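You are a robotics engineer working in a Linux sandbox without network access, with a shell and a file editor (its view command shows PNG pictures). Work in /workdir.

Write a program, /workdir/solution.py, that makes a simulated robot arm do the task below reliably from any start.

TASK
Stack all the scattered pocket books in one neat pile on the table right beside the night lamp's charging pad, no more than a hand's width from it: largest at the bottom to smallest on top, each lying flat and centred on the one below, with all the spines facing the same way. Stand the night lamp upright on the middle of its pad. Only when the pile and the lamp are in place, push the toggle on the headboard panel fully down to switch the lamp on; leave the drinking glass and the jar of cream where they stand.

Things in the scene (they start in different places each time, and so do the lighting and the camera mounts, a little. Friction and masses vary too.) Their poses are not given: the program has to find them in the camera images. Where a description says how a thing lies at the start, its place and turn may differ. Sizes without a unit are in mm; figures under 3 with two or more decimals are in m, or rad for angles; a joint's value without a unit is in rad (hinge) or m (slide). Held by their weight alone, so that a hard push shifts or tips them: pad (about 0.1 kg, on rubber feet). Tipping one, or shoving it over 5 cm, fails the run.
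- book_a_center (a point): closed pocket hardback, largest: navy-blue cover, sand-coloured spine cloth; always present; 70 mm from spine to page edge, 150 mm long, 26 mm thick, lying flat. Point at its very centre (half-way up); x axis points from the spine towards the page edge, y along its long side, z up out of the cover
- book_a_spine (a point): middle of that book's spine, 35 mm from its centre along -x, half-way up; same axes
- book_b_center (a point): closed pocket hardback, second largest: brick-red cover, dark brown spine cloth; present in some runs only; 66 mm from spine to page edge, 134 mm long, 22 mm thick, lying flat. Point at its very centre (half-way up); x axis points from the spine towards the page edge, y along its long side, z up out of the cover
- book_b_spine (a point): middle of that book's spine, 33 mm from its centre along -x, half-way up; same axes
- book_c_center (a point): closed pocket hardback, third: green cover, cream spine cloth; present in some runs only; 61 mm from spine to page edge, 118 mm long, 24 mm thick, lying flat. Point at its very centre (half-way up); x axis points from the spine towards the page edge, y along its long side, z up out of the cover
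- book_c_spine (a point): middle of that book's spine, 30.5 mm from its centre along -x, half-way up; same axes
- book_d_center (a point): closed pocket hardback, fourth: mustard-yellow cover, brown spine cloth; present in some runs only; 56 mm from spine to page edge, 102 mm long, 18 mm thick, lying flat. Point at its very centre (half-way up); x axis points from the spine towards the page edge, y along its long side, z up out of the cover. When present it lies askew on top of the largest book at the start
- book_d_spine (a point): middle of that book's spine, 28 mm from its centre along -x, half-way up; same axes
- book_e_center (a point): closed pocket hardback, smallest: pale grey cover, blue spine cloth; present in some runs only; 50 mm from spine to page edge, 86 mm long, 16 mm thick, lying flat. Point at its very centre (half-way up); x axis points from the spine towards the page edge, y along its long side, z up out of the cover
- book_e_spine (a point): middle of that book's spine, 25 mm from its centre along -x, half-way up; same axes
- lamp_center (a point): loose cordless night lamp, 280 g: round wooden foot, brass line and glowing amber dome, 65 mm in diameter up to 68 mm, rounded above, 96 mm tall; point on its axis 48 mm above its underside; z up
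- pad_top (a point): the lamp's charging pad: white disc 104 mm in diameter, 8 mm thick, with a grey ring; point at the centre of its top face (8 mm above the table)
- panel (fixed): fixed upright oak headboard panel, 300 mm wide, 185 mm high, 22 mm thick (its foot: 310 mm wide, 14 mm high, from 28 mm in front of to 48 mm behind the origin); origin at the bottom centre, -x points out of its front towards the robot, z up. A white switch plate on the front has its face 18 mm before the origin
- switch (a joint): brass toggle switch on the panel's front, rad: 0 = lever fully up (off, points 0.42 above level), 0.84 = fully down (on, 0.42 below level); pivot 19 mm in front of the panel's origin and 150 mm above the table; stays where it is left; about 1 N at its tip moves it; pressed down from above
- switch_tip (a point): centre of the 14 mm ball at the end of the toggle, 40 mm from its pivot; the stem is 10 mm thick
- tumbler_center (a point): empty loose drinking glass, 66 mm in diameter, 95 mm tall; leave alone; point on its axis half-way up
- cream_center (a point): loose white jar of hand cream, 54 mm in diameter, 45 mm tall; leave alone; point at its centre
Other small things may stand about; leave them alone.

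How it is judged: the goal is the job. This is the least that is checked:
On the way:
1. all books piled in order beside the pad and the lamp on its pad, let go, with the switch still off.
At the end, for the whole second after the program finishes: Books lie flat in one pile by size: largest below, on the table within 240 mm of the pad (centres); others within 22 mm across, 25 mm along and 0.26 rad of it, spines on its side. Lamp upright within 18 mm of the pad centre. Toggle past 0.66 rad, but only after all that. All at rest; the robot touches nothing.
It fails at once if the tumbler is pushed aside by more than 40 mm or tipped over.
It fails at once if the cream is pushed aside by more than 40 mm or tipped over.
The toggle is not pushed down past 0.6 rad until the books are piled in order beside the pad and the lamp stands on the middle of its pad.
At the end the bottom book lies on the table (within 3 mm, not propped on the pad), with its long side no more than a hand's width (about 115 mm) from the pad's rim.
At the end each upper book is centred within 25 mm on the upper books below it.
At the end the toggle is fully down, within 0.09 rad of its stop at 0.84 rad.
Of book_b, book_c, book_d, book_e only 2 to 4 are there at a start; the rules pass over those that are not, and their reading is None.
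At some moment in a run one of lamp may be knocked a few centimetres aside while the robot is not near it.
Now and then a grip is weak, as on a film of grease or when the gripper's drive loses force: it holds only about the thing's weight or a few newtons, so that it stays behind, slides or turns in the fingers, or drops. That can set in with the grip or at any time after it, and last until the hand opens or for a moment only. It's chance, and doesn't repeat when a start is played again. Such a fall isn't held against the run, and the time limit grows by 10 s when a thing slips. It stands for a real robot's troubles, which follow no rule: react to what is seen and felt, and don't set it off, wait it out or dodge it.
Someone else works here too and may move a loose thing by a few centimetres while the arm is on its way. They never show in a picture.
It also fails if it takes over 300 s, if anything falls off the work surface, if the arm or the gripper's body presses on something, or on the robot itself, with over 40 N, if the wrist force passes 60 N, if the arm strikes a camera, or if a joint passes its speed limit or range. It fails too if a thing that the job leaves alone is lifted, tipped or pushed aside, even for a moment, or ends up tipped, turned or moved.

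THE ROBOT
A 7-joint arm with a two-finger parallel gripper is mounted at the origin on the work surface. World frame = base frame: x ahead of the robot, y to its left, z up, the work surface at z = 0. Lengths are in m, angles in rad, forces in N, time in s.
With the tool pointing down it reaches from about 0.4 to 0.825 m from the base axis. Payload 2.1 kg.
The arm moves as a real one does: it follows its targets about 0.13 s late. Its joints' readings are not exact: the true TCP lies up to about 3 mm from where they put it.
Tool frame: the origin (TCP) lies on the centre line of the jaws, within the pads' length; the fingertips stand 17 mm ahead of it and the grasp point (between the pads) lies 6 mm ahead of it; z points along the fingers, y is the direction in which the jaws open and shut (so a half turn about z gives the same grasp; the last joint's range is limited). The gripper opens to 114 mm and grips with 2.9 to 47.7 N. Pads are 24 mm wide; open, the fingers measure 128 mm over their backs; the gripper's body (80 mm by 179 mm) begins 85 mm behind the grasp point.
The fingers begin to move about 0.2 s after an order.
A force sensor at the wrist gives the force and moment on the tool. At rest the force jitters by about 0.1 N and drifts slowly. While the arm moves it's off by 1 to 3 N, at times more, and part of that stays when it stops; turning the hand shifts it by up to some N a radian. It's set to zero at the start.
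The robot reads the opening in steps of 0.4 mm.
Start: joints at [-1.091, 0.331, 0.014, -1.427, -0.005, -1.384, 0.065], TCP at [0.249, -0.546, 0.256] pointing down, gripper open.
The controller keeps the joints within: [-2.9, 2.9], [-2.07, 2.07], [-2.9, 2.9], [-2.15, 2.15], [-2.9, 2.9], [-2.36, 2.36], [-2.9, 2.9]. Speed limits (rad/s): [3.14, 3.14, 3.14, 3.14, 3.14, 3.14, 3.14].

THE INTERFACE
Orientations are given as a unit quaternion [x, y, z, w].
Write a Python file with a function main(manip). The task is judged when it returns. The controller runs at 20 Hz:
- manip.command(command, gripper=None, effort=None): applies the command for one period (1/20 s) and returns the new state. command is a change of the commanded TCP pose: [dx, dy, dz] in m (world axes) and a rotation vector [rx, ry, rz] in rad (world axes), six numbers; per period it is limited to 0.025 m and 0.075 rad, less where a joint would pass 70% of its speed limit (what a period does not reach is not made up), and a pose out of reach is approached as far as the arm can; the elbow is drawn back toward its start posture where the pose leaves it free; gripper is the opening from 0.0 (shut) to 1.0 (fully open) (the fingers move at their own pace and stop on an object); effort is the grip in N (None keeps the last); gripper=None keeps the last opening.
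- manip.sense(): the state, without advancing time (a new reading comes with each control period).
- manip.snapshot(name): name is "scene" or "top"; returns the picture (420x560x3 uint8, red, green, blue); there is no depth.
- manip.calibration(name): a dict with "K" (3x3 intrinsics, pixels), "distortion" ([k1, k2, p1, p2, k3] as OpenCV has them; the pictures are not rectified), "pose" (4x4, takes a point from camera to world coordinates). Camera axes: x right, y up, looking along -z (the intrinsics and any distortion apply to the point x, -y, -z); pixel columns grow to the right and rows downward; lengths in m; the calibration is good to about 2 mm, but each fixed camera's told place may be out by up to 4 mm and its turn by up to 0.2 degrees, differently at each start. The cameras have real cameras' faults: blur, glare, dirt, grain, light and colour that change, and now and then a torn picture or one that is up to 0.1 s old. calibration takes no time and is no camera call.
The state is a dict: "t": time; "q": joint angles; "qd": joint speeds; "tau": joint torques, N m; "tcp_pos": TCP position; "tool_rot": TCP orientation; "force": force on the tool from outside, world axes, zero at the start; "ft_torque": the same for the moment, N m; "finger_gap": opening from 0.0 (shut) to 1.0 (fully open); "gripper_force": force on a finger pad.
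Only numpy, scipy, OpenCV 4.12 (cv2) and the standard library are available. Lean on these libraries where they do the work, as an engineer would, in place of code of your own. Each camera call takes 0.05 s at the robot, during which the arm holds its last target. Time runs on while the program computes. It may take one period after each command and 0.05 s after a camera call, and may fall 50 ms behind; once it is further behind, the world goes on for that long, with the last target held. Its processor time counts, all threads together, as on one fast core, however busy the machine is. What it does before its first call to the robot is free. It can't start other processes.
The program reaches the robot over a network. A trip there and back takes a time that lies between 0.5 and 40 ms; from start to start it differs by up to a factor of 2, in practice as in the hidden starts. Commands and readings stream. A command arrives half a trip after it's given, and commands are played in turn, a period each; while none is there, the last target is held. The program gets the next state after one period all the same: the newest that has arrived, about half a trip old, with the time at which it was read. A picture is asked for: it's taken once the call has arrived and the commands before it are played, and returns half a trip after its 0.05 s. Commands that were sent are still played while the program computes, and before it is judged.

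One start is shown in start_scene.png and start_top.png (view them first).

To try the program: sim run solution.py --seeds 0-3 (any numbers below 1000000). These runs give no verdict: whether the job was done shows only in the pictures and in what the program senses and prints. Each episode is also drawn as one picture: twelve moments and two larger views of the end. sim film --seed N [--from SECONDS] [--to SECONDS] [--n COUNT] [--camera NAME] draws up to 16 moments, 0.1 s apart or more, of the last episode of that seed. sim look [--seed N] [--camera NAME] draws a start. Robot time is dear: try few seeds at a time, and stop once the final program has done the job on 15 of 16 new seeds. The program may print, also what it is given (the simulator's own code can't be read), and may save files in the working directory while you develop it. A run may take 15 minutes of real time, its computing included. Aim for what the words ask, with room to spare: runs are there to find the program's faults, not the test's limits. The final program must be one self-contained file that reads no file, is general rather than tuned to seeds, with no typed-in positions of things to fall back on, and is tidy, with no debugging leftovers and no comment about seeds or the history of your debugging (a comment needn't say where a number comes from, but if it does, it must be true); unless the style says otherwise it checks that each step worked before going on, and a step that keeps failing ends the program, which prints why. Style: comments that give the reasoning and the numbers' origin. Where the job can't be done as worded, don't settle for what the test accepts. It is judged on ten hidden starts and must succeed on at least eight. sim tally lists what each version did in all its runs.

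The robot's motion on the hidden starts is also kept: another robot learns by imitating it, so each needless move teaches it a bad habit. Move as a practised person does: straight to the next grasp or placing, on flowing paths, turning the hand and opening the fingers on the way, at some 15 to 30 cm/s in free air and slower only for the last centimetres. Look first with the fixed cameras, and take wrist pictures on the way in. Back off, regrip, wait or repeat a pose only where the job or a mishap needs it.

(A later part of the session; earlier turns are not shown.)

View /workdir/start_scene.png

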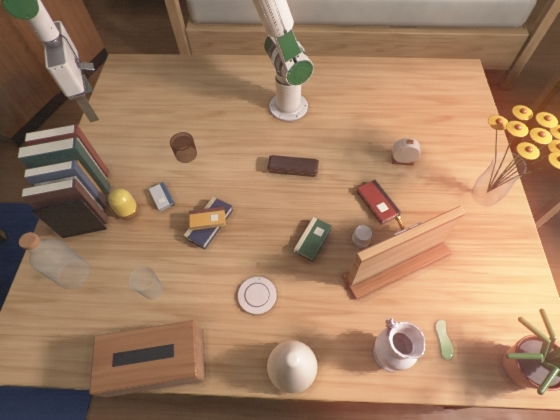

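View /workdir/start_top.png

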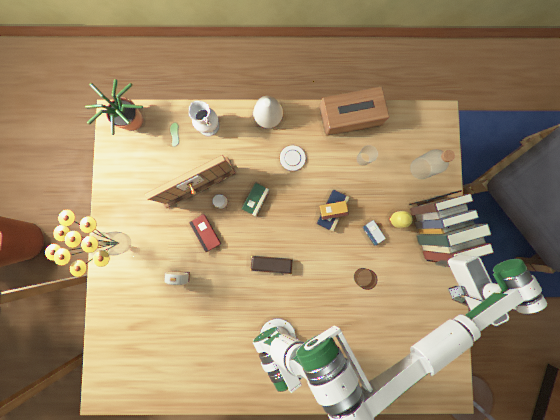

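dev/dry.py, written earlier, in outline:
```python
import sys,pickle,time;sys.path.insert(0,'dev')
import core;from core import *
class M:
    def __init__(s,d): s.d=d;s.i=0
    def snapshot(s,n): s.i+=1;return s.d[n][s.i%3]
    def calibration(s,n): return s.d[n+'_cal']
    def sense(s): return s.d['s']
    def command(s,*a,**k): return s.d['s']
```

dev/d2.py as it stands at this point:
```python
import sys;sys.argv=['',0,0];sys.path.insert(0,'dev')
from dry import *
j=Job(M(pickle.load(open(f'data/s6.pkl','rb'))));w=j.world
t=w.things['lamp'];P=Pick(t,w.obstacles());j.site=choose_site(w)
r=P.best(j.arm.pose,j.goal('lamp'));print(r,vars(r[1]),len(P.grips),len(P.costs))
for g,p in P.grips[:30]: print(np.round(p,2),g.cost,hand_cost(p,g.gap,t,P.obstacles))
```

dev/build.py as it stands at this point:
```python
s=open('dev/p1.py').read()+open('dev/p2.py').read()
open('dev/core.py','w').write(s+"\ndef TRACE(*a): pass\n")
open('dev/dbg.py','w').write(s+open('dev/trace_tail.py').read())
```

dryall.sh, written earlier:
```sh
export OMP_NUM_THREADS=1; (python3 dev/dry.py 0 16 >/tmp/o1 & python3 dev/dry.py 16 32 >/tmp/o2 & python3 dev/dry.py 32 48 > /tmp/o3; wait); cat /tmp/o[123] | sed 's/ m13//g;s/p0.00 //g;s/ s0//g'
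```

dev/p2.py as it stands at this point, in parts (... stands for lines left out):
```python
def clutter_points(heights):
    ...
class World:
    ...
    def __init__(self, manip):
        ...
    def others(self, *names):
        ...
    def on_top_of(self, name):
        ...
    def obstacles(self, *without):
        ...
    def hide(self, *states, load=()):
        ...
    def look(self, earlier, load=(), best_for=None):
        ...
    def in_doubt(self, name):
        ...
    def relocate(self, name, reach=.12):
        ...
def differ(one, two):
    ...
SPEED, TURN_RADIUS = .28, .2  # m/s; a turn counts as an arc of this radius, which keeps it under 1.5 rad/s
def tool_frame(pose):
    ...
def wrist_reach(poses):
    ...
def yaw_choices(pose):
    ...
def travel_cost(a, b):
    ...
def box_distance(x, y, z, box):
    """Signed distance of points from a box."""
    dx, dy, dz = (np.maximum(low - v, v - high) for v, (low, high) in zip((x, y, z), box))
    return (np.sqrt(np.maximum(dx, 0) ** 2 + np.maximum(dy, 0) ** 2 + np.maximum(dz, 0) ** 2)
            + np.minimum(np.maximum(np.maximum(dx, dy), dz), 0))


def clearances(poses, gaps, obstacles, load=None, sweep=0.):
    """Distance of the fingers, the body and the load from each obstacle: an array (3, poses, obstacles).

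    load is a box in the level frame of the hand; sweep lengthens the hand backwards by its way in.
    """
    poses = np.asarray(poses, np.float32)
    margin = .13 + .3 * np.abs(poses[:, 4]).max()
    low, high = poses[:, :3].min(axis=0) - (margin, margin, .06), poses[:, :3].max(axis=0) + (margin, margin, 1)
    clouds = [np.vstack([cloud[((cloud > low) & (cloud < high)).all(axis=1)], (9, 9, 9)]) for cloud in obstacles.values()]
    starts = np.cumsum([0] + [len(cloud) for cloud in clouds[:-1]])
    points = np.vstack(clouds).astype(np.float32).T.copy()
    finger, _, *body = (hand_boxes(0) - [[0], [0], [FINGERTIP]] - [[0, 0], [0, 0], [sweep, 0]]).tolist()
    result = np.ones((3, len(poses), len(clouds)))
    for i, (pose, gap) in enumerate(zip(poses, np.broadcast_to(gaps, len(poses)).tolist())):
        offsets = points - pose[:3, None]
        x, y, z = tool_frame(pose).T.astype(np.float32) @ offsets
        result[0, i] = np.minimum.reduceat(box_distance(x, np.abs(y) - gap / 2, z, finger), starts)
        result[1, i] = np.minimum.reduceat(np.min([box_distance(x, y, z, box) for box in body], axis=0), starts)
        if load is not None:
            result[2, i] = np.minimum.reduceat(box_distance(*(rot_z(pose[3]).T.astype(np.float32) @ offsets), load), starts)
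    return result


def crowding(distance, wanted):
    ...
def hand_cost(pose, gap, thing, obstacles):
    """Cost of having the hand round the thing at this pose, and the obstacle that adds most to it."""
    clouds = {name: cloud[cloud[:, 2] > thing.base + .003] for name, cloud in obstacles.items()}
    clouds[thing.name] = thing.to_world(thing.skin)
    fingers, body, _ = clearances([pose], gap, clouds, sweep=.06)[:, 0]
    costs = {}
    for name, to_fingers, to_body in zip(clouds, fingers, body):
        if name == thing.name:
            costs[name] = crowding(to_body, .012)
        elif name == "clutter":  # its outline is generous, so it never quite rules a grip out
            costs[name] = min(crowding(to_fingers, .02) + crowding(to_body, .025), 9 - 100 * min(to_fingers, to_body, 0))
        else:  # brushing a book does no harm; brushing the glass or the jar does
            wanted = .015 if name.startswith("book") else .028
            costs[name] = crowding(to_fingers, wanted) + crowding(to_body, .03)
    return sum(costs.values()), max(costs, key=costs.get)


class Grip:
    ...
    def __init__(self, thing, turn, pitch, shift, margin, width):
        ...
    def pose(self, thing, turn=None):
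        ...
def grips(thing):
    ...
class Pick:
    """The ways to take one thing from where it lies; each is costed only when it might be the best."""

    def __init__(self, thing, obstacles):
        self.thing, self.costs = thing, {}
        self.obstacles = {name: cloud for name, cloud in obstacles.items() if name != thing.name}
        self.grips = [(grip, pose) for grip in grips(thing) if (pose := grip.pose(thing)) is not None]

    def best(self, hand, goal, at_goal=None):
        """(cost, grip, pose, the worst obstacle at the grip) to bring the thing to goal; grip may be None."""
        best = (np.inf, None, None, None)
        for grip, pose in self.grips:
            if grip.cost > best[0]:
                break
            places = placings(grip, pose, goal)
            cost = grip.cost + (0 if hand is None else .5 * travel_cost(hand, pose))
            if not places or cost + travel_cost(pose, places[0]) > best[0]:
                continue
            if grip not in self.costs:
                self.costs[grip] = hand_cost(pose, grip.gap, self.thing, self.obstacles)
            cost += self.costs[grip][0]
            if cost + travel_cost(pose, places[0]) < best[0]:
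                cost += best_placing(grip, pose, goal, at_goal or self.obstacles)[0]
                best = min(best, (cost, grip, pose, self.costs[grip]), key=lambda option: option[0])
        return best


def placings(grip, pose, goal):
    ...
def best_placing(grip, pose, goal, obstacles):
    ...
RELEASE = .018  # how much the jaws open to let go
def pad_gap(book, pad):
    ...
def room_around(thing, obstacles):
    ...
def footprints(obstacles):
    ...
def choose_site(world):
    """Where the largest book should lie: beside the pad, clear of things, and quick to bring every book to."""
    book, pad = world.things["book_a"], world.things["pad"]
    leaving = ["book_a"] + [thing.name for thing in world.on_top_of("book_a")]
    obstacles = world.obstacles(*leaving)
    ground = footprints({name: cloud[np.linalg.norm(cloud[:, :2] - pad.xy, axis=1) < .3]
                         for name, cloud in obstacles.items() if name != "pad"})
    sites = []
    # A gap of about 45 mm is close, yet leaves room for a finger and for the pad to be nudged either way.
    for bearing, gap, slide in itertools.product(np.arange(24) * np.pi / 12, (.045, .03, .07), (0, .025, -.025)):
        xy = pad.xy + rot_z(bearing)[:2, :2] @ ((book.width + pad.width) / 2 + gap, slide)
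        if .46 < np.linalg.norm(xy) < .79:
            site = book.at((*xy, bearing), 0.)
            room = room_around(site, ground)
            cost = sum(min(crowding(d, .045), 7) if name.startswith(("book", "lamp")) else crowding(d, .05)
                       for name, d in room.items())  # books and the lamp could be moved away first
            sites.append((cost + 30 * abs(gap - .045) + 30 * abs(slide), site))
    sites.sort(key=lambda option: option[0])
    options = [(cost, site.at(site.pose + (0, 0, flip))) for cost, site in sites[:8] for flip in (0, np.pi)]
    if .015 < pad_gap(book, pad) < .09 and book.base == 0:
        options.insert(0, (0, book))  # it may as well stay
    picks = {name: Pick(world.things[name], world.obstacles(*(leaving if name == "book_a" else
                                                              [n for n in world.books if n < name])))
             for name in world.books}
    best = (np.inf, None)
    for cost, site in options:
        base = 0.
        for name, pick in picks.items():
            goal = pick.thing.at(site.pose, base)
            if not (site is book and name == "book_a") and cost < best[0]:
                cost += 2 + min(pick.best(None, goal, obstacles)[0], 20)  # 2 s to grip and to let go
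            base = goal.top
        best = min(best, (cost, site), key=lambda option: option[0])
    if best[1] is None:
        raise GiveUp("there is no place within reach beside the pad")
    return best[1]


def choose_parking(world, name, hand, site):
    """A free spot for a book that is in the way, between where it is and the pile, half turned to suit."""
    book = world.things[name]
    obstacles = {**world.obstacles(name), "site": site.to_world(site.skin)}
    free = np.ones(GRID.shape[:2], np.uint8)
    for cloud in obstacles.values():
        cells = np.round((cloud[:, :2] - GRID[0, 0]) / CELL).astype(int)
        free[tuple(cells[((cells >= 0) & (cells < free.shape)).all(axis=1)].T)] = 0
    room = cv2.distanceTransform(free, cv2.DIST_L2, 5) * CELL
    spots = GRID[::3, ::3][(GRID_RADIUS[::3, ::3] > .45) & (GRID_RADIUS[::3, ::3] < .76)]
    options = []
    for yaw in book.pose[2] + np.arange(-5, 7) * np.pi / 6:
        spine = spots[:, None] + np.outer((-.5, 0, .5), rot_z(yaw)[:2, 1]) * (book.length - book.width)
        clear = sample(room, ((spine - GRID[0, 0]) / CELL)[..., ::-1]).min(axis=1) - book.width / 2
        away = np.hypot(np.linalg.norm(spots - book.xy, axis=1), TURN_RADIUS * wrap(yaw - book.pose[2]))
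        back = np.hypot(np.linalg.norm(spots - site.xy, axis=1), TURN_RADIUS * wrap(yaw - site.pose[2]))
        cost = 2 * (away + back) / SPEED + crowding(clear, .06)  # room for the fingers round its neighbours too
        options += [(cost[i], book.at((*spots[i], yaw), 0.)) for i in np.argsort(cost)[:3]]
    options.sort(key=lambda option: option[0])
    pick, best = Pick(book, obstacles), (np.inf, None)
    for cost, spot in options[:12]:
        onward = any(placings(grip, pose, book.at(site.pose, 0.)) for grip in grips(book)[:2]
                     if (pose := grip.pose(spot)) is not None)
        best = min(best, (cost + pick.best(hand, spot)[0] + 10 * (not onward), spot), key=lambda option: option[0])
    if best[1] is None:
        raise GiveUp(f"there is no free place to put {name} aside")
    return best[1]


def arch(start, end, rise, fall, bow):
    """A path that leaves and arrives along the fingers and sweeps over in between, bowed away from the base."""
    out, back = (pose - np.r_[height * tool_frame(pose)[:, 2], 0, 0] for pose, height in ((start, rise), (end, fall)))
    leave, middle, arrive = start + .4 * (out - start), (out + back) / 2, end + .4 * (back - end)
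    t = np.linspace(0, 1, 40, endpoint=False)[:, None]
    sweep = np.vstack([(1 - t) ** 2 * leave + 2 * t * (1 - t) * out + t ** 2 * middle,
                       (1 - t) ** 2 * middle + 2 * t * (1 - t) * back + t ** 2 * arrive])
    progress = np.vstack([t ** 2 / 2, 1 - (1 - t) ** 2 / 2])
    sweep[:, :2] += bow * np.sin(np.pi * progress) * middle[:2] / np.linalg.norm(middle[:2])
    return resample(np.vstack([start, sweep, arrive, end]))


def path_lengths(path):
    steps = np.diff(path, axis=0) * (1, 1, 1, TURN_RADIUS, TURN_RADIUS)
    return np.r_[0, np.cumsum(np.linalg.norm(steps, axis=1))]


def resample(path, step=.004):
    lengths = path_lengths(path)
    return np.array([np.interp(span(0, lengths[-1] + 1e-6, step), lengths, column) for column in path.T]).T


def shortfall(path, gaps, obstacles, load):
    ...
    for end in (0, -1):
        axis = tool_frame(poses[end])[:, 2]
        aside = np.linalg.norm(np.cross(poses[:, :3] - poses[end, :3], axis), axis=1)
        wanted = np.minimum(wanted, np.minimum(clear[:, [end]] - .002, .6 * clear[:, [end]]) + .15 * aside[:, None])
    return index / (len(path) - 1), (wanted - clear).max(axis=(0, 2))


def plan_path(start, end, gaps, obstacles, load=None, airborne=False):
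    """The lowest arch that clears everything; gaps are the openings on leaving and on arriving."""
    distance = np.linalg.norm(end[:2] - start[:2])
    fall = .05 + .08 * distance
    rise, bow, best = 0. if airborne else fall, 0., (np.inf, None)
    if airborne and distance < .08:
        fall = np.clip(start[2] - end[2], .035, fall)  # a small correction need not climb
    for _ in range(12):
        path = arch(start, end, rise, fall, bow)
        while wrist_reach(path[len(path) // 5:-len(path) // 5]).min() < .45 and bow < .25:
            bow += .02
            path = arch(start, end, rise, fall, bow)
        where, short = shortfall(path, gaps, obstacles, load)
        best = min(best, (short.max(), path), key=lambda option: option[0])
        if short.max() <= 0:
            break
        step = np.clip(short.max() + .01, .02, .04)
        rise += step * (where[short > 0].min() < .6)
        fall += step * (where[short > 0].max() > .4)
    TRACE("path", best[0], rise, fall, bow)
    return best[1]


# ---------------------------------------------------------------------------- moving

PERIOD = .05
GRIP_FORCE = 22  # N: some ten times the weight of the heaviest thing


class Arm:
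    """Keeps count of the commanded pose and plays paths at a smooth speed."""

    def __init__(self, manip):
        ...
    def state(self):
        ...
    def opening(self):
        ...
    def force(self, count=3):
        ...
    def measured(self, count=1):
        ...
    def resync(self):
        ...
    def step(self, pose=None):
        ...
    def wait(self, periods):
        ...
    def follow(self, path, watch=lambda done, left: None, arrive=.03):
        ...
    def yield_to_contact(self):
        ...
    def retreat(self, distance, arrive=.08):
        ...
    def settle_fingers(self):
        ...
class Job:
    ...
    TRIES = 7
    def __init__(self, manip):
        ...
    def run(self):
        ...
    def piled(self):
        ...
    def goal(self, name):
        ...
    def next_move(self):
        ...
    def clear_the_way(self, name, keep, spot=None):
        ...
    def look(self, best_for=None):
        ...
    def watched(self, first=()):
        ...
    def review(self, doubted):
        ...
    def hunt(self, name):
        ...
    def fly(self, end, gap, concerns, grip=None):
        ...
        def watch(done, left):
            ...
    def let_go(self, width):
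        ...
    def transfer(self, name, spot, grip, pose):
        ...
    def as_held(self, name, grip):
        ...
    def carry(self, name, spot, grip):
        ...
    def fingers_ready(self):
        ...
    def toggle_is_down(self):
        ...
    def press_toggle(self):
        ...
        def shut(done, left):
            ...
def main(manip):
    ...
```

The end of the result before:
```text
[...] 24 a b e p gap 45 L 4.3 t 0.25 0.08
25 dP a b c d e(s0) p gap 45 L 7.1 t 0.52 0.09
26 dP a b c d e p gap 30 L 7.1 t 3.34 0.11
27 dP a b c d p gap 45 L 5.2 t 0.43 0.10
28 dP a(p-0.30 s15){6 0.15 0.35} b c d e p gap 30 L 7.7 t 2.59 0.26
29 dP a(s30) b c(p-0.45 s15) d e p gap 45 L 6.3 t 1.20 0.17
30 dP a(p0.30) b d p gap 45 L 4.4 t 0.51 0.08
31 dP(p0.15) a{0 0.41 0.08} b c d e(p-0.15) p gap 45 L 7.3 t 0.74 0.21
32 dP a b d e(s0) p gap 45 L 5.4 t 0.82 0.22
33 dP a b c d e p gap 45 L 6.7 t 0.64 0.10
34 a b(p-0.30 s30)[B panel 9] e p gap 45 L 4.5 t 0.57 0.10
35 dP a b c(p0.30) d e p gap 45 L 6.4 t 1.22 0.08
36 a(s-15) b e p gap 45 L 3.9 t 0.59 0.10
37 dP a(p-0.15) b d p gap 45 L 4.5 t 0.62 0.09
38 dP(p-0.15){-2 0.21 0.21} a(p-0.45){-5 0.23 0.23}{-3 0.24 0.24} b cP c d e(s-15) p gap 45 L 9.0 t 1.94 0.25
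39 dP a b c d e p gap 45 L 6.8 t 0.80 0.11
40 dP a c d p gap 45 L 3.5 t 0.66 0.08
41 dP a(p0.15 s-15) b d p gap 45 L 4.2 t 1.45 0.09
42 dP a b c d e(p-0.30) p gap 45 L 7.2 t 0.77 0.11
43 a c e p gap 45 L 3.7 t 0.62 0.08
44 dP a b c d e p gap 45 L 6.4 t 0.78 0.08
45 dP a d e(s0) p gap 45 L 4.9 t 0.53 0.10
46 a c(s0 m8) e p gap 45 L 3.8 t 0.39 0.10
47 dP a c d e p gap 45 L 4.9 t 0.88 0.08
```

```bash
cd /workdir; export OMP_NUM_THREADS=1; cat > dev/d2.py <<'E'
import sys;sys.argv=['',0,0];sys.path.insert(0,'dev')
from dry import *
import dry as D
op=core.plan_path
def pp(start,end,gaps,obs,load=None,air=False):
    p=op(start,end,gaps,obs,load,air);a=L[-1]
    if max(a[2:4])>.19:
        print('---',np.round(start,2),np.round(end,2),np.round(a[1:],3),load is not None)
        for h in(.08,.14,.22):
            q=arch(start,end,h,h,a[4]);w,s=shortfall(q,gaps,obs,load);i=s.argmax();k=int(round(w[i]*(len(q)-1)))
            c=clearances(q[[0,k,-1]],gaps[0],obs,load);m=np.unravel_index(c[:,1].argmin(),c[:,1].shape)
            print('  ',h,'short %.0f at %.2f'%(s[i]*1e3,w[i]),np.round(q[k],2),'FBL'[m[0]],list(obs)[m[1]],(c[m[0],:,m[1]]*1e3).round())
    return p
D.plan_path=pp
for s in(14,18,28,31,38): D.dry(s)
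E
python3 dev/d2.py
```

```text
--- [ 0.46  0.33  0.01 -0.49  0.3 ] [ 0.66  0.11  0.01 -1.31  0.3 ] [0.005 0.337 0.337 0.   ] True
   0.08 short 31 at 0.32 [ 0.51  0.28  0.08 -0.73  0.3 ] B panel [25. -6. 68.]
   0.14 short 6 at 0.45 [ 0.53  0.26  0.14 -0.86  0.3 ] L panel [34. 19. 75.]
   0.22 short 7 at 0.72 [ 0.63  0.18  0.17 -1.24  0.3 ] L panel [34. 18. 75.]
14 dP(p-0.30 s0 m13) a(p0.30 s0 m13){5 0.34 0.34} p b d gap 45 L 5.2 t 1.53 0.27
--- [ 0.71 -0.05  0.03 -2.09  0.  ] [0.35 0.39 0.   0.57 0.  ] [-0.004  0.115  0.235  0.   ] False
   0.08 short 22 at 0.78 [0.42 0.31 0.08 0.08 0.  ] B panel [278.   3.  45.]
   0.14 short 4 at 0.76 [0.42 0.31 0.14 0.08 0.  ] F panel [308.  21.  68.]
   0.22 short -4 at 0.00 [ 0.71 -0.05  0.03 -2.09  0.  ] F book_a [  9.   9. 457.]
--- [0.35 0.39 0.   0.57 0.  ] [ 0.71 -0.05  0.05  1.05  0.  ] [0.002 0.418 0.095 0.   ] True
   0.08 short -2 at 1.00 [ 0.71 -0.05  0.05  1.05  0.  ] L book_b [474.   0.   0.]
   0.14 short 26 at 0.24 [0.41 0.32 0.13 0.64 0.  ] L panel [ 44.  -1. 303.]
   0.22 short 22 at 0.21 [0.37 0.36 0.17 0.6  0.  ] L panel [ 44.   3. 303.]
18 dP a b c{-4 0.12 0.24}{2 0.42 0.10} d e p gap 45 L 7.1 t 1.24 0.31
--- [ 0.45 -0.31  0.01  0.42 -0.3 ] [ 0.78 -0.09  0.01  0.52 -0.3 ] [0.006 0.146 0.354 0.   ] True
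   0.08 short 38 at 0.37 [ 0.57 -0.23  0.08  0.45 -0.3 ] L tumbler [126. -13.  47.]
   0.14 short 14 at 0.72 [ 0.74 -0.11  0.13  0.5  -0.3 ] B clutter [137.  11.  22.]
   0.22 short 6 at 0.67 [ 0.75 -0.11  0.21  0.5  -0.3 ] B clutter [137.  19.  22.]
28 dP a(p-0.30 s15 m13){6 0.15 0.35} b c d e p gap 30 L 7.7 t 3.43 0.40
--- [0.46 0.32 0.   0.63 0.  ] [ 0.71 -0.01  0.   -0.52  0.  ] [0.    0.413 0.083 0.   ] True
   0.08 short 3 at 0.35 [0.54 0.21 0.08 0.26 0.  ] B panel [ 56.  22. 165.]
   0.14 short 28 at 0.24 [0.49 0.27 0.13 0.46 0.  ] L panel [ 36.  -3. 163.]
   0.22 short 22 at 0.23 [0.48 0.29 0.17 0.54 0.  ] L panel [ 36.   3. 163.]
31 dP(p0.15 s0 m13) a{0 0.41 0.08} b c d e(p-0.15 s0 m13) p gap 45 L 7.3 t 0.72 0.24
--- [ 0.4   0.32  0.03 -1.01 -0.15] [ 0.72  0.23  0.01 -2.06 -0.15] [-0.002  0.206  0.206  0.   ] True
   0.08 short 28 at 0.49 [ 0.55  0.26  0.1  -1.53 -0.15] L panel [ 85.  -3. 103.]
   0.14 short 25 at 0.49 [ 0.55  0.26  0.16 -1.52 -0.15] L panel [ 85.   0. 103.]
   0.22 short -2 at 0.00 [ 0.4   0.32  0.03 -1.01 -0.15] L book_a [  0.   0. 213.]
--- [ 0.72  0.23  0.01 -2.06 -0.15] [ 0.41  0.31  0.01  2.67 -0.45] [-0.005  0.226  0.226  0.   ] False
   0.08 short 39 at 0.86 [ 0.42  0.31  0.07  2.14 -0.42] B panel [ 64. -18.  26.]
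   0.14 short 28 at 0.43 [ 0.56  0.26  0.14 -0.12 -0.27] F panel [87. -3. 55.]
   0.22 short -2 at 0.42 [ 0.55  0.26  0.22 -0.21 -0.27] F panel [87. 27. 55.]
--- [ 0.41  0.31  0.01  2.67 -0.45] [ 0.68  0.08  0.01  0.26 -0.45] [-0.003  0.236  0.236  0.   ] True
   0.08 short 33 at 0.40 [ 0.51  0.24  0.08  1.74 -0.45] B panel [ 26.  -8. 167.]
   0.14 short 18 at 0.47 [ 0.53  0.23  0.14  1.54 -0.45] L panel [ 50.   7. 200.]
   0.22 short 12 at 0.49 [ 0.54  0.23  0.21  1.5  -0.45] L panel [ 50.  13. 200.]
38 dP(p-0.15 s0 m13){-2 0.21 0.21} a(p-0.45 s0 m13){-5 0.23 0.23}{-3 0.24 0.24} b cP c d e(p0.00 s-15 m13) p gap 45 L 9.0 t 1.29 0.26
```

```bash
cd /workdir; python3 - <<'E'
s=open('dev/p2.py').read()
i=s.index('def arch');j=s.index('def path_lengths')
s=s[:i]+'''def arch(start, end, rise, fall, bow):
    """A path that leaves and arrives along the fingers and sweeps over in between, bowed sideways by bow."""
    out, back = (pose - np.r_[height * tool_frame(pose)[:, 2], 0, 0] for pose, height in ((start, rise), (end, fall)))
    leave, middle, arrive = start + .4 * (out - start), (out + back) / 2, end + .4 * (back - end)
    t = np.linspace(0, 1, 40, endpoint=False)[:, None]
    sweep = np.vstack([(1 - t) ** 2 * leave + 2 * t * (1 - t) * out + t ** 2 * middle,
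                       (1 - t) ** 2 * middle + 2 * t * (1 - t) * back + t ** 2 * arrive])
    bulge = np.sin(np.pi * np.vstack([t ** 2 / 2, 1 - (1 - t) ** 2 / 2]))
    sweep[:, :2] += bow * bulge * rot_z(np.arctan2(*(end - start)[1::-1]))[:2, 1]
    for _ in range(25):  # a straight line may pass nearer to the base than the elbow allows
        if wrist_reach(sweep[10:-10]).min() > .45:
            break
        sweep[:, :2] += .01 * bulge * middle[:2] / np.linalg.norm(middle[:2])
    return resample(np.vstack([start, sweep, arrive, end]))


'''+s[j:]
i=s.index('def plan_path');j=s.index('# ---------------------------------------------------------------------------- moving')
s=s[:i]+'''def plan_path(start, end, gaps, obstacles, load=None, airborne=False):
    """The shortest arch that clears everything; gaps are the openings on leaving and on arriving."""
    distance = np.linalg.norm(end[:2] - start[:2])
    fall = .05 + .08 * distance
    rise = 0. if airborne else fall
    if airborne and distance < .08:
        fall = np.clip(start[2] - end[2], .035, fall)  # a small correction need not climb
    obstacles = nearby(obstacles, (start + end)[:2] / 2, distance / 2 + .3)
    waiting, tried, best = {(0, 0, 0): 0.}, set(), (np.inf, None)
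    while waiting and len(tried) < 30 and min(waiting.values()) < best[0]:
        key = min(waiting, key=waiting.get)
        extra = waiting.pop(key)
        tried.add(key)
        up, down, side = key
        path = arch(start, end, rise + .03 * up, fall + .03 * down, .035 * side)
        where, short = shortfall(path, gaps, obstacles, load)
        # A mm less room than wanted is worth 2 cm of detour.
        best = min(best, (extra + 20 * max(short.max(), 0), path, key, short.max()), key=lambda option: option[0])
        if short.max() > 0:
            higher = (up + int(where[short > 0].min() < .6), down + int(where[short > 0].max() > .4), side)
            for other in {higher, (up, down, side - 1), (up, down, side + 1)} - tried:
                waiting[other] = .025 * (other[0] + other[1]) + .025 * other[2] ** 2
    TRACE("path", best[3], rise + .03 * best[2][0], fall + .03 * best[2][1], best[2][2], len(tried))
    return best[1]


'''+s[j:]
s=s.replace('def clearances(','''def nearby(obstacles, xy, radius=.3):
    """The obstacles' points within a radius, to save time later."""
    return {name: cloud[np.linalg.norm(cloud[:, :2] - xy, axis=1) < radius] for name, cloud in obstacles.items()}


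def clearances(''')
s=s.replace("""    clouds = {name: cloud[cloud[:, 2] > thing.base + .003] for name, cloud in obstacles.items()}
""","""    clouds = {name: cloud[cloud[:, 2] > thing.base + .003] for name, cloud in obstacles.items() if len(cloud)}
""")
s=s.replace("""        self.obstacles = {name: cloud for name, cloud in obstacles.items() if name != thing.name}
""","""        self.obstacles = {name: cloud for name, cloud in obstacles.items() if name != thing.name}
        self.around = nearby(self.obstacles, thing.xy, .22)
""").replace("self.thing, self.obstacles)","self.thing, self.around)")
s=s.replace('''    def best(self, hand, goal, at_goal=None):
        """(cost, grip, pose, the worst obstacle at the grip) to bring the thing to goal; grip may be None."""
        best = (np.inf, None, None, None)
''','''    def best(self, hand, goal, at_goal=None, bound=np.inf):
        """(cost, grip, pose, cost and name of the worst obstacle) to bring the thing to goal.

        grip is None if no way costs less than bound.
        """
        best, at_goal = (bound, None, None, None), at_goal or nearby(self.obstacles, goal.xy, .22)
        least = np.linalg.norm(goal.xy - self.thing.xy) / SPEED - .1
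''').replace("if grip.cost > best[0]:","if grip.cost + least > best[0]:").replace("at_goal or self.obstacles)","at_goal)")
s=s.replace("""        base = 0.
        for name, pick in picks.items():""","""        base, around = 0., nearby(obstacles, site.xy, .22)
        for name, pick in picks.items():""").replace("min(pick.best(None, goal, obstacles)[0], 20)","pick.best(None, goal, around, min(20, best[0] - cost))[0]")
s=s.replace("sites[:8]","sites[:6]")
s=s.replace("""    ground = footprints({name: cloud[np.linalg.norm(cloud[:, :2] - pad.xy, axis=1) < .3]
                         for name, cloud in obstacles.items() if name != "pad"})""","""    ground = footprints(nearby(world.obstacles("pad", *leaving), pad.xy))""")
s=s.replace("""            sites.append((cost + 30""","""            sites.append((cost + 30""")
s=s.replace("""    sites.sort(key=lambda option: option[0])
    options = [(cost, site.at(site.pose + (0, 0, flip))) for cost, site in sites[:6] for flip in (0, np.pi)]
""","""    finalists = {}  # the best at each bearing
    for cost, site in sorted(sites, key=lambda option: option[0] + sum(
            np.linalg.norm(option[1].xy - world.things[name].xy) for name in world.books) / SPEED):
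        finalists.setdefault(site.pose[2], (cost, site))
    options = [(cost, site.at(site.pose + (0, 0, flip))) for cost, site in list(finalists.values())[:6] for flip in (0, np.pi)]
""")
s=s.replace("pick.best(hand, spot)[0] + 10","pick.best(hand, spot, bound=best[0] - cost + 1e-6)[0] + 10")
open('dev/p2.py','w').write(s)
E
python3 dev/build.py; bash dev/dryall.sh; sim run dev/dbg.py --seeds 7
```

```text
0 dP b(s0 m8)[F book_d 11] c d e p gap 53 L 5.6 t 0.32 0.09
1 dP a{0 0.07 0.07} c d e p gap 45 L 5.9 t 0.22 0.09
2 dP a c d e(p0.15) p gap 45 L 5.0 t 0.26 0.10
3 dP(s15) a(s30){0 0.17 0.11} b d(p-0.15) e p gap 45 L 6.1 t 0.53 0.24
4 dP a(p0.45) b d p gap 45 L 4.6 t 0.23 0.13
5 dP{1 0.07 0.07} a{0 0.06 0.06} b c(p0.60) d{2 0.07 0.07} e p gap 45 L 7.0 t 0.44 0.56
6 dP a b d e p gap 45 L 5.4 t 0.25 0.09
7 dP a c d e p gap 45 L 4.8 t 0.26 0.09
8 dP a b c d e p gap 45 L 6.8 t 0.23 0.10
9 dP a(p0.30) b c d e p{2 0.12 0.12} gap 45 L 7.3 t 0.58 0.26
10 dP(p0.30){5 0.07 0.07} a b c d(p0.30) e p gap 45 L 6.5 t 0.50 0.10
11 dP a b[F book_e 12] c(s-15)[F clutter 12] d e p gap 45 L 6.5 t 0.30 0.11
12 dP a b(p-0.15) c(s0 m8) d e p gap 45 L 6.9 t 0.38 0.12
13 dP a b(p-0.15) c d e p gap 45 L 6.5 t 0.31 0.10
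14 dP(p-0.30) a(p0.30) p b d gap 45 L 4.9 t 0.43 0.16
15 dP a(p-0.15) c(p-0.15) d e(p-0.15) p gap 45 L 4.8 t 0.32 0.23
16 a b c p{1 0.08 0.14} gap 45 L 4.2 t 0.22 0.08
17 dP a(p-0.15) b(p-0.15) d e p{1 0.10 0.10} gap 45 L 5.2 t 0.35 0.08
18 dP a b c d{1 0.11 0.11} e p gap 45 L 6.9 t 0.56 0.32
19 dP a b c d e(s0) p gap 45 L 5.9 t 0.33 0.11
20 dP a b c d e(s0) p gap 45 L 6.6 t 0.28 0.11
21 dP a[F book_b 12] b(p0.15) c d e p gap 30 L 6.3 t 0.47 0.10
22 dP a b c d{1 0.06 0.06} e(p-0.15) p gap 45 L 6.5 t 0.38 0.10
23 a c e p gap 45 L 3.3 t 0.44 0.14
24 a b e p gap 45 L 4.3 t 0.18 0.08
25 dP a b c d e(s0) p gap 45 L 7.0 t 0.26 0.11
26 dP a b{1 0.07 0.07} c d e p gap 30 L 6.9 t 0.83 0.20
27 dP a b c d p gap 45 L 5.2 t 0.21 0.12
28 dP a(p-0.60)[@F book_b 12]{5 0.08 0.08} b c(s0 m8)[F book_a 11]{1 0.06 0.06} d e p gap 30 L 6.7 t 1.09 0.45
29 dP a(s30) b c(p-0.45 s15) d e p gap 45 L 6.4 t 0.48 0.10
30 dP a(p0.30) b d p gap 45 L 4.4 t 0.34 0.11
31 dP(p0.15){1 0.07 0.07} a b c d e(p-0.15) p gap 45 L 7.3 t 0.29 0.11
32 dP a b d e(s0) p gap 45 L 5.4 t 0.58 0.24
33 dP a b c d e p{1 0.08 0.11} gap 45 L 6.7 t 0.25 0.14
34 a b(p-0.30 s30)[B panel 9] e p gap 45 L 4.4 t 0.43 0.17
35 dP a b c(p0.30) d e p gap 45 L 6.4 t 0.47 0.09
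36 a(s-15) b e{0 0.06 0.06} p gap 45 L 3.8 t 0.33 0.22
37 dP a(p-0.15) b d p gap 45 L 4.3 t 0.20 0.07
38 dP(p-0.15) a(p-0.45) b c d(p-0.15) e(s-15) p gap 45 L 7.6 t 0.72 0.40
39 dP a b c d e p gap 45 L 6.7 t 0.26 0.12
40 dP a c d{1 0.06 0.06} p gap 45 L 3.5 t 0.34 0.10
41 dP a(p0.15 s-15) b d p gap 45 L 4.1 t 0.48 0.10
42 dP a b c d e(p-0.30) p gap 45 L 7.2 t 0.32 0.13
43 a c e p gap 45 L 3.7 t 0.16 0.10
44 dP a b c d e p gap 45 L 6.3 t 0.31 0.11
45 dP a d e(s0) p{0 0.09 0.12} gap 45 L 4.9 t 0.27 0.10
46 a c(s0 m8) e p gap 45 L 3.8 t 0.22 0.08
47 dP a c d e p{0 0.08 0.11} gap 45 L 4.9 t 0.27 0.20
seed 7: ran (38.03 s, 1.23 s of it while the program computed)
  peaks (forces smoothed over 0.04 s; joint_speed as a share of its limit): {'wrist_N': 8.67, 'joint_speed': 0.43}; upsets: ['lamp knocked at 15.4 s']
  printed:
    18.8 s: lamp is 56 mm from where it was expected
    done: books piled, lamp on its pad, switch on
    KEY 15cd9469
seed 7 drawn, picture: /workdir/pics/film_51_7.png
1 run
```

```bash
cd /workdir; cat > dev/an.py <<'E'
import pickle,sys,numpy as np,cv2
np.set_printoptions(precision=3,suppress=True,linewidth=200)
LOG,pics,cal=pickle.load(open(f'runs/{sys.argv[1]}.pkl','rb'))
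t0,t1=(float(sys.argv[2]),float(sys.argv[3])) if len(sys.argv)>3 else (0,1e9)
for t,c,k,*a in LOG:
    if not t0<=t<=t1: continue
    if k in('doubt','relocate'):
        o,n=a[2:4];print('%.2f'%t,k,a[0],a[1],'d',((n[0]-o[0])*[1e3,1e3,57]).round(1),'z %.3f q %.2f sh %.2f'%n[1:])
    elif k=='plan': print('%.2f'%t,k,a[0],round(a[1],1),a[2] and {x:round(float(a[2][x]),3) for x in('pitch','shift','gap')},a[3])
    elif k not in('step','fly'): print('%.2f'%t,k,a)
S=[(t,*a) for t,c,k,*a in LOG if k=='step' and t0<=t<=t1]
T=np.array([s[3]['t'] for s in S]);P=np.array([s[3]['tcp_pos'] for s in S])
rows=[('z',[P[:,2]-.017,np.array([s[1][2] for s in S])],0,.3),('speed',[np.r_[0,np.linalg.norm(np.diff(P,axis=0),axis=1)/np.maximum(np.diff(T),.02)]],0,.4),
('F',list(np.array([s[3]['force'] for s in S]).T),-12,12),('gap',[np.array([s[3]['finger_gap']*.114 for s in S]),np.array([s[2] for s in S])],0,.12),('grip',[np.array([s[3]['gripper_force'] for s in S])],0,30),('q7,q4',[np.array([s[3]['q'][i] for s in S]) for i in(6,3)],-3,3)]
W=1900;im=np.full((160*len(rows),W,3),255,np.uint8);X=(T-T[0])/(T[-1]-T[0])*(W-1)
for s in np.arange(np.ceil(T[0]),T[-1]):
    x=int((s-T[0])/(T[-1]-T[0])*(W-1));cv2.line(im,(x,0),(x,2000),(225,)*3);cv2.putText(im,'%d'%s,(x,955),0,.35,(0,0,0))
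for r,(n,ys,lo,hi) in enumerate(rows):
    cv2.putText(im,f'{n} {lo}..{hi}',(2,r*160+14),0,.5,(0,0,0));cv2.line(im,(0,r*160),(W,r*160),(0,0,0))
    for y,c in zip(ys,[(200,0,0),(0,150,0),(0,0,220)]): cv2.polylines(im,[np.c_[X,r*160+159-(y-lo)/(hi-lo)*159].astype(np.int32)],False,c,1,cv2.LINE_AA)
cv2.imwrite('/tmp/p.png',im)
E
python3 dev/an.py 15cd9469
```

View /tmp/p.png

View /workdir/pics/film_51_7.png

```text
1.54 resync [array([ 0.251, -0.543,  0.236])]
1.68 plan book_d 2.1 {'pitch': 0.0, 'shift': 0.0, 'gap': 0.082} (np.float64(0.0), 'cream')
1.68 path [np.float64(-0.002372201532125473), 0.0, np.float64(0.11386042852928994), 0, 1]
4.87 doubt book_d 1 d [ 0.8  0.7 -0.2] z 0.026 q 0.86 sh 0.89
4.92 doubt cream 1 d [0.9 0.9 0. ] z 0.000 q 0.87 sh 0.86
5.57 flown [None]
5.79 doubt book_d 2 d [1.7 0.5 1. ] z 0.026 q 0.83 sh 0.74
5.79 doubt pad 2 d [-0. -0.  0.] z 0.000 q 0.95 sh 1.00
5.79 doubt cream 2 d [-0.4  0.3  0. ] z 0.000 q 0.90 sh 0.91
5.84 doubt book_e 2 d [-0.2  0.3 -0.5] z 0.000 q 0.92 sh 1.00
5.84 doubt book_c 2 d [0.2 0.3 0.1] z 0.000 q 0.86 sh 1.00
5.84 doubt lamp 2 d [ 0.2 -0.2  0. ] z 0.000 q 0.64 sh 1.00
5.84 doubt tumbler 2 d [-0.1  0.1  0. ] z 0.000 q 0.64 sh 1.00
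6.14 resync [array([-0.002, -0.002,  0.002])]
6.14 path [np.float64(-0.0002869962950908904), np.float64(0.060898881672177246), np.float64(0.060898881672177246), 0, 1]
7.08 doubt cream 1 d [0. 0. 0.] z 0.000 q 0.00 sh 0.00
7.12 doubt book_a 1 d [-0.8  1.  -1.1] z 0.000 q 0.85 sh 0.50
7.78 flown [None]
7.83 plan book_a 1.4 {'pitch': 0.0, 'shift': 0.0, 'gap': 0.096} (np.float64(0.0), 'book_d')
7.88 path [np.float64(-0.002), np.float64(0.06018318161129528), np.float64(0.06018318161129528), 0, 1]
8.82 doubt book_d 1 d [ 1.1  1.2 -1.4] z 0.000 q 0.67 sh 0.85
8.87 doubt book_a 1 d [-0.7  0.5  0. ] z 0.000 q 0.77 sh 0.51
8.92 doubt cream 1 d [0. 0. 0.] z 0.000 q 0.00 sh 0.00
9.47 flown [None]
9.69 doubt book_d 2 d [-0.7  0.8 -1.2] z 0.000 q 0.74 sh 1.00
9.69 doubt pad 2 d [0. 0. 0.] z 0.000 q 0.95 sh 1.00
9.69 doubt cream 2 d [ 0.2 -0.6  0. ] z 0.000 q 0.94 sh 0.99
9.69 doubt book_e 2 d [ 0.  -0.1 -0.1] z 0.000 q 0.92 sh 1.00
9.69 doubt book_c 2 d [ 0.2 -0.1 -0.3] z 0.000 q 0.89 sh 1.00
9.74 doubt book_a 2 d [-0.3  1.9 -1.5] z 0.000 q 0.72 sh 0.61
9.74 doubt lamp 2 d [ 0.6 -0.   0. ] z 0.000 q 0.66 sh 1.00
9.74 doubt tumbler 2 d [ 0.1 -0.   0. ] z 0.000 q 0.65 sh 1.00
10.04 path [np.float64(-0.011351244286715592), np.float64(0.0996782653821725), np.float64(0.0996782653821725), 0, 4]
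11.68 doubt pad 1 d [-0.2 -0.7  0. ] z 0.000 q 0.87 sh 1.00
11.72 doubt book_d 1 d [ 1.   1.2 -0.8] z 0.000 q 0.86 sh 0.39
12.38 flown [None]
12.43 plan book_c 1.0 {'pitch': 0.0, 'shift': 0.0, 'gap': 0.087} (np.float64(0.0), 'pad')
12.47 path [np.float64(-0.002), np.float64(0.06527569330851395), np.float64(0.06527569330851395), 0, 1]
13.52 doubt book_c 1 d [0. 0. 0.] z 0.000 q 0.00 sh 0.01
13.57 doubt book_a 1 d [0. 0. 0.] z 0.000 q 0.00 sh 0.01
13.62 doubt pad 1 d [0. 0. 0.] z 0.000 q 0.00 sh 0.00
13.67 doubt book_e 1 d [ 1.   0.6 -0.5] z 0.000 q 0.95 sh 0.89
14.22 flown [None]
14.44 doubt book_d 2 d [ 0.2 -0.1  0.3] z 0.000 q 0.77 sh 1.00
14.44 doubt pad 2 d [-0.2 -0.3  0. ] z 0.000 q 0.95 sh 1.00
14.44 doubt cream 2 d [0.1 0.4 0. ] z 0.000 q 0.91 sh 1.00
14.44 doubt book_e 2 d [ 0.5 -0.5  1.8] z 0.000 q 0.95 sh 0.21
14.44 doubt book_c 2 d [-0.1  0.9  0.7] z 0.000 q 0.80 sh 0.57
14.44 doubt book_a 2 d [-1.8 -1.6 -0.2] z 0.000 q 0.84 sh 1.00
14.44 doubt lamp 2 d [-0.6 -0.9  0. ] z 0.000 q 0.64 sh 1.00
14.49 doubt tumbler 2 d [-0.7 -0.5  0. ] z 0.000 q 0.57 sh 1.00
14.79 path [np.float64(-0.002), np.float64(0.06512386842239924), np.float64(0.06512386842239924), 0, 1]
15.82 doubt book_a 1 d [ 0.1 -0.   0.5] z 0.000 q 0.78 sh 0.66
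15.88 doubt book_d 1 d [-0.   0.3 -0. ] z 0.000 q 0.76 sh 1.00
15.93 doubt pad 1 d [-0.1  0.1  0. ] z 0.000 q 0.94 sh 1.00
16.52 flown [None]
16.57 plan book_d 0.9 {'pitch': 0.0, 'shift': 0.0, 'gap': 0.082} (np.float64(0.0), 'pad')
16.62 path [np.float64(-0.002), np.float64(0.05966999030731738), np.float64(0.05966999030731738), 0, 1]
17.52 doubt book_d 1 d [1.5 0.6 0. ] z 0.000 q 0.75 sh 0.67
17.57 doubt book_c 1 d [-4.3  2.9 -3.2] z 0.026 q 0.54 sh 0.45
17.62 doubt cream 1 d [0. 0. 0.] z 0.000 q 0.00 sh 0.00
18.22 flown [None]
18.43 doubt book_d 2 d [ 3.4  1.8 -3.2] z 0.000 q 0.59 sh 0.60
18.43 doubt pad 2 d [-0.1  0.2  0. ] z 0.000 q 0.94 sh 1.00
18.43 doubt cream 2 d [0. 0. 0.] z 0.000 q 0.00 sh 0.00
18.43 doubt book_e 2 d [-3.3  3.3  0.3] z 0.000 q 0.91 sh 1.00
18.43 doubt book_c 2 d [-2.3  0.3  3.4] z 0.026 q 0.52 sh 0.99
18.43 doubt lamp 2 d [-15.6  10.2   0. ] z 0.000 q -0.09 sh 1.00
18.48 doubt tumbler 2 d [0.6 0.5 0. ] z 0.000 q 0.67 sh 1.00
19.01 relocate lamp 2 d [-52.7  18.5   0. ] z 0.000 q 0.58 sh 0.93
19.01 path [np.float64(-0.002), np.float64(0.05966999030731738), np.float64(0.05966999030731738), 0, 1]
19.85 doubt book_c 1 d [-1.  -0.3 -3.9] z 0.026 q 0.45 sh 0.67
19.90 doubt pad 1 d [-0.6 -0.1  0. ] z 0.000 q 0.93 sh 1.00
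20.55 flown [None]
20.60 plan book_e 2.5 {'pitch': 0.15, 'shift': 0.0, 'gap': 0.076} (np.float64(0.0), 'lamp')
20.65 path [np.float64(-0.002), np.float64(0.07451144156363913), np.float64(0.07451144156363913), 0, 1]
22.68 doubt book_d 1 d [-0.5 -0.9  0.7] z 0.050 q 0.79 sh 1.00
22.73 doubt book_e 1 d [ 1.1 -4.9 -1.4] z 0.000 q 0.91 sh 0.63
22.78 doubt lamp 1 d [ 0.6 -3.3  0. ] z 0.000 q 0.52 sh 1.00
23.38 flown [None]
23.61 doubt book_d 2 d [-0.6 -1.4  0.7] z 0.050 q 0.81 sh 1.00
23.61 doubt pad 2 d [ 0.5 -0.1  0. ] z 0.000 q 0.92 sh 1.00
23.61 doubt cream 2 d [ 0.3 -0.1  0. ] z 0.000 q 0.91 sh 1.00
23.61 doubt book_e 2 d [-1.4  2.  -4.1] z 0.000 q 0.86 sh 0.20
23.61 doubt lamp 2 d [ 1.4 -2.6  0. ] z 0.000 q 0.41 sh 1.00
23.61 doubt tumbler 2 d [0.1 0.1 0. ] z 0.000 q 0.64 sh 1.00
23.96 path [np.float64(-0.002), np.float64(0.07445202984045497), np.float64(0.07445202984045497), 0, 1]
25.75 doubt book_d 1 d [-0.   0.6 -0. ] z 0.050 q 0.81 sh 0.71
25.80 doubt pad 1 d [-0.5 -0.2  0. ] z 0.000 q 0.93 sh 1.00
26.45 flown [None]
26.50 plan lamp 1.7 {'pitch': 0.0, 'shift': 0.0, 'gap': 0.091} (np.float64(0.0), 'tumbler')
26.55 path [np.float64(2.2621556873068938e-05), np.float64(0.07741642125029093), np.float64(0.07741642125029093), 1, 4]
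28.23 doubt book_e 1 d [-1.6 -2.6 -0.7] z 0.068 q 0.92 sh 1.00
28.28 doubt lamp 1 d [-1.8 -0.9  0. ] z 0.000 q 0.77 sh 0.10
28.93 flown [None]
29.16 doubt pad 2 d [0.2 0.1 0. ] z 0.000 q 0.90 sh 1.00
29.16 doubt cream 2 d [-0. -0.  0.] z 0.000 q 0.91 sh 1.00
29.16 doubt book_e 2 d [-2.3 -3.   0.4] z 0.068 q 0.90 sh 1.00
29.16 doubt lamp 2 d [-1.8 -1.3  0. ] z 0.000 q 0.59 sh 0.43
29.16 doubt tumbler 2 d [-0.  0.  0.] z 0.000 q 0.65 sh 1.00
29.51 path [np.float64(-0.002), np.float64(0.07483761607763065), np.float64(0.07483761607763065), 0, 1]
30.99 doubt pad 1 d [-0.8 -0.2  0. ] z 0.000 q 0.90 sh 1.00
31.04 doubt book_e 1 d [ 1.1  0.4 -2.6] z 0.068 q 0.91 sh 0.97
31.09 doubt tumbler 1 d [-1.1 -0.4  0. ] z 0.000 q 0.58 sh 0.90
31.69 flown [None]
31.79 path [np.float64(-0.00027713871309057434), np.float64(0.1201279930408887), np.float64(0.0901279930408887), 0, 2]
34.87 doubt pad 2 d [-0.7 -0.7  0. ] z 0.000 q 0.91 sh 0.35
34.87 doubt cream 2 d [-0.2  0.   0. ] z 0.000 q 0.92 sh 1.00
34.87 doubt book_e 2 d [-0.5 -1.  -1.5] z 0.068 q 0.90 sh 1.00
34.87 doubt lamp 2 d [-0.3  0.3  0. ] z 0.008 q 0.83 sh 1.00
34.87 doubt tumbler 2 d [-0.2  0.   0. ] z 0.000 q 0.61 sh 1.00
35.82 toggle ['stop', np.float64(-0.0008088943112135039)]
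36.54 brass [[np.float32(0.09494467), np.float32(0.20796388)]]
36.54 doubt pad 2 d [-0.4 -0.3  0. ] z 0.000 q 0.92 sh 0.36
36.54 doubt cream 2 d [0. 0. 0.] z 0.000 q 0.92 sh 1.00
36.54 doubt book_e 2 d [-0.1 -0.  -0.3] z 0.068 q 0.90 sh 1.00
36.54 doubt lamp 2 d [-0.3 -0.2  0. ] z 0.008 q 0.85 sh 1.00
36.54 doubt tumbler 2 d [ 0.1 -0.   0. ] z 0.000 q 0.62 sh 1.00
```

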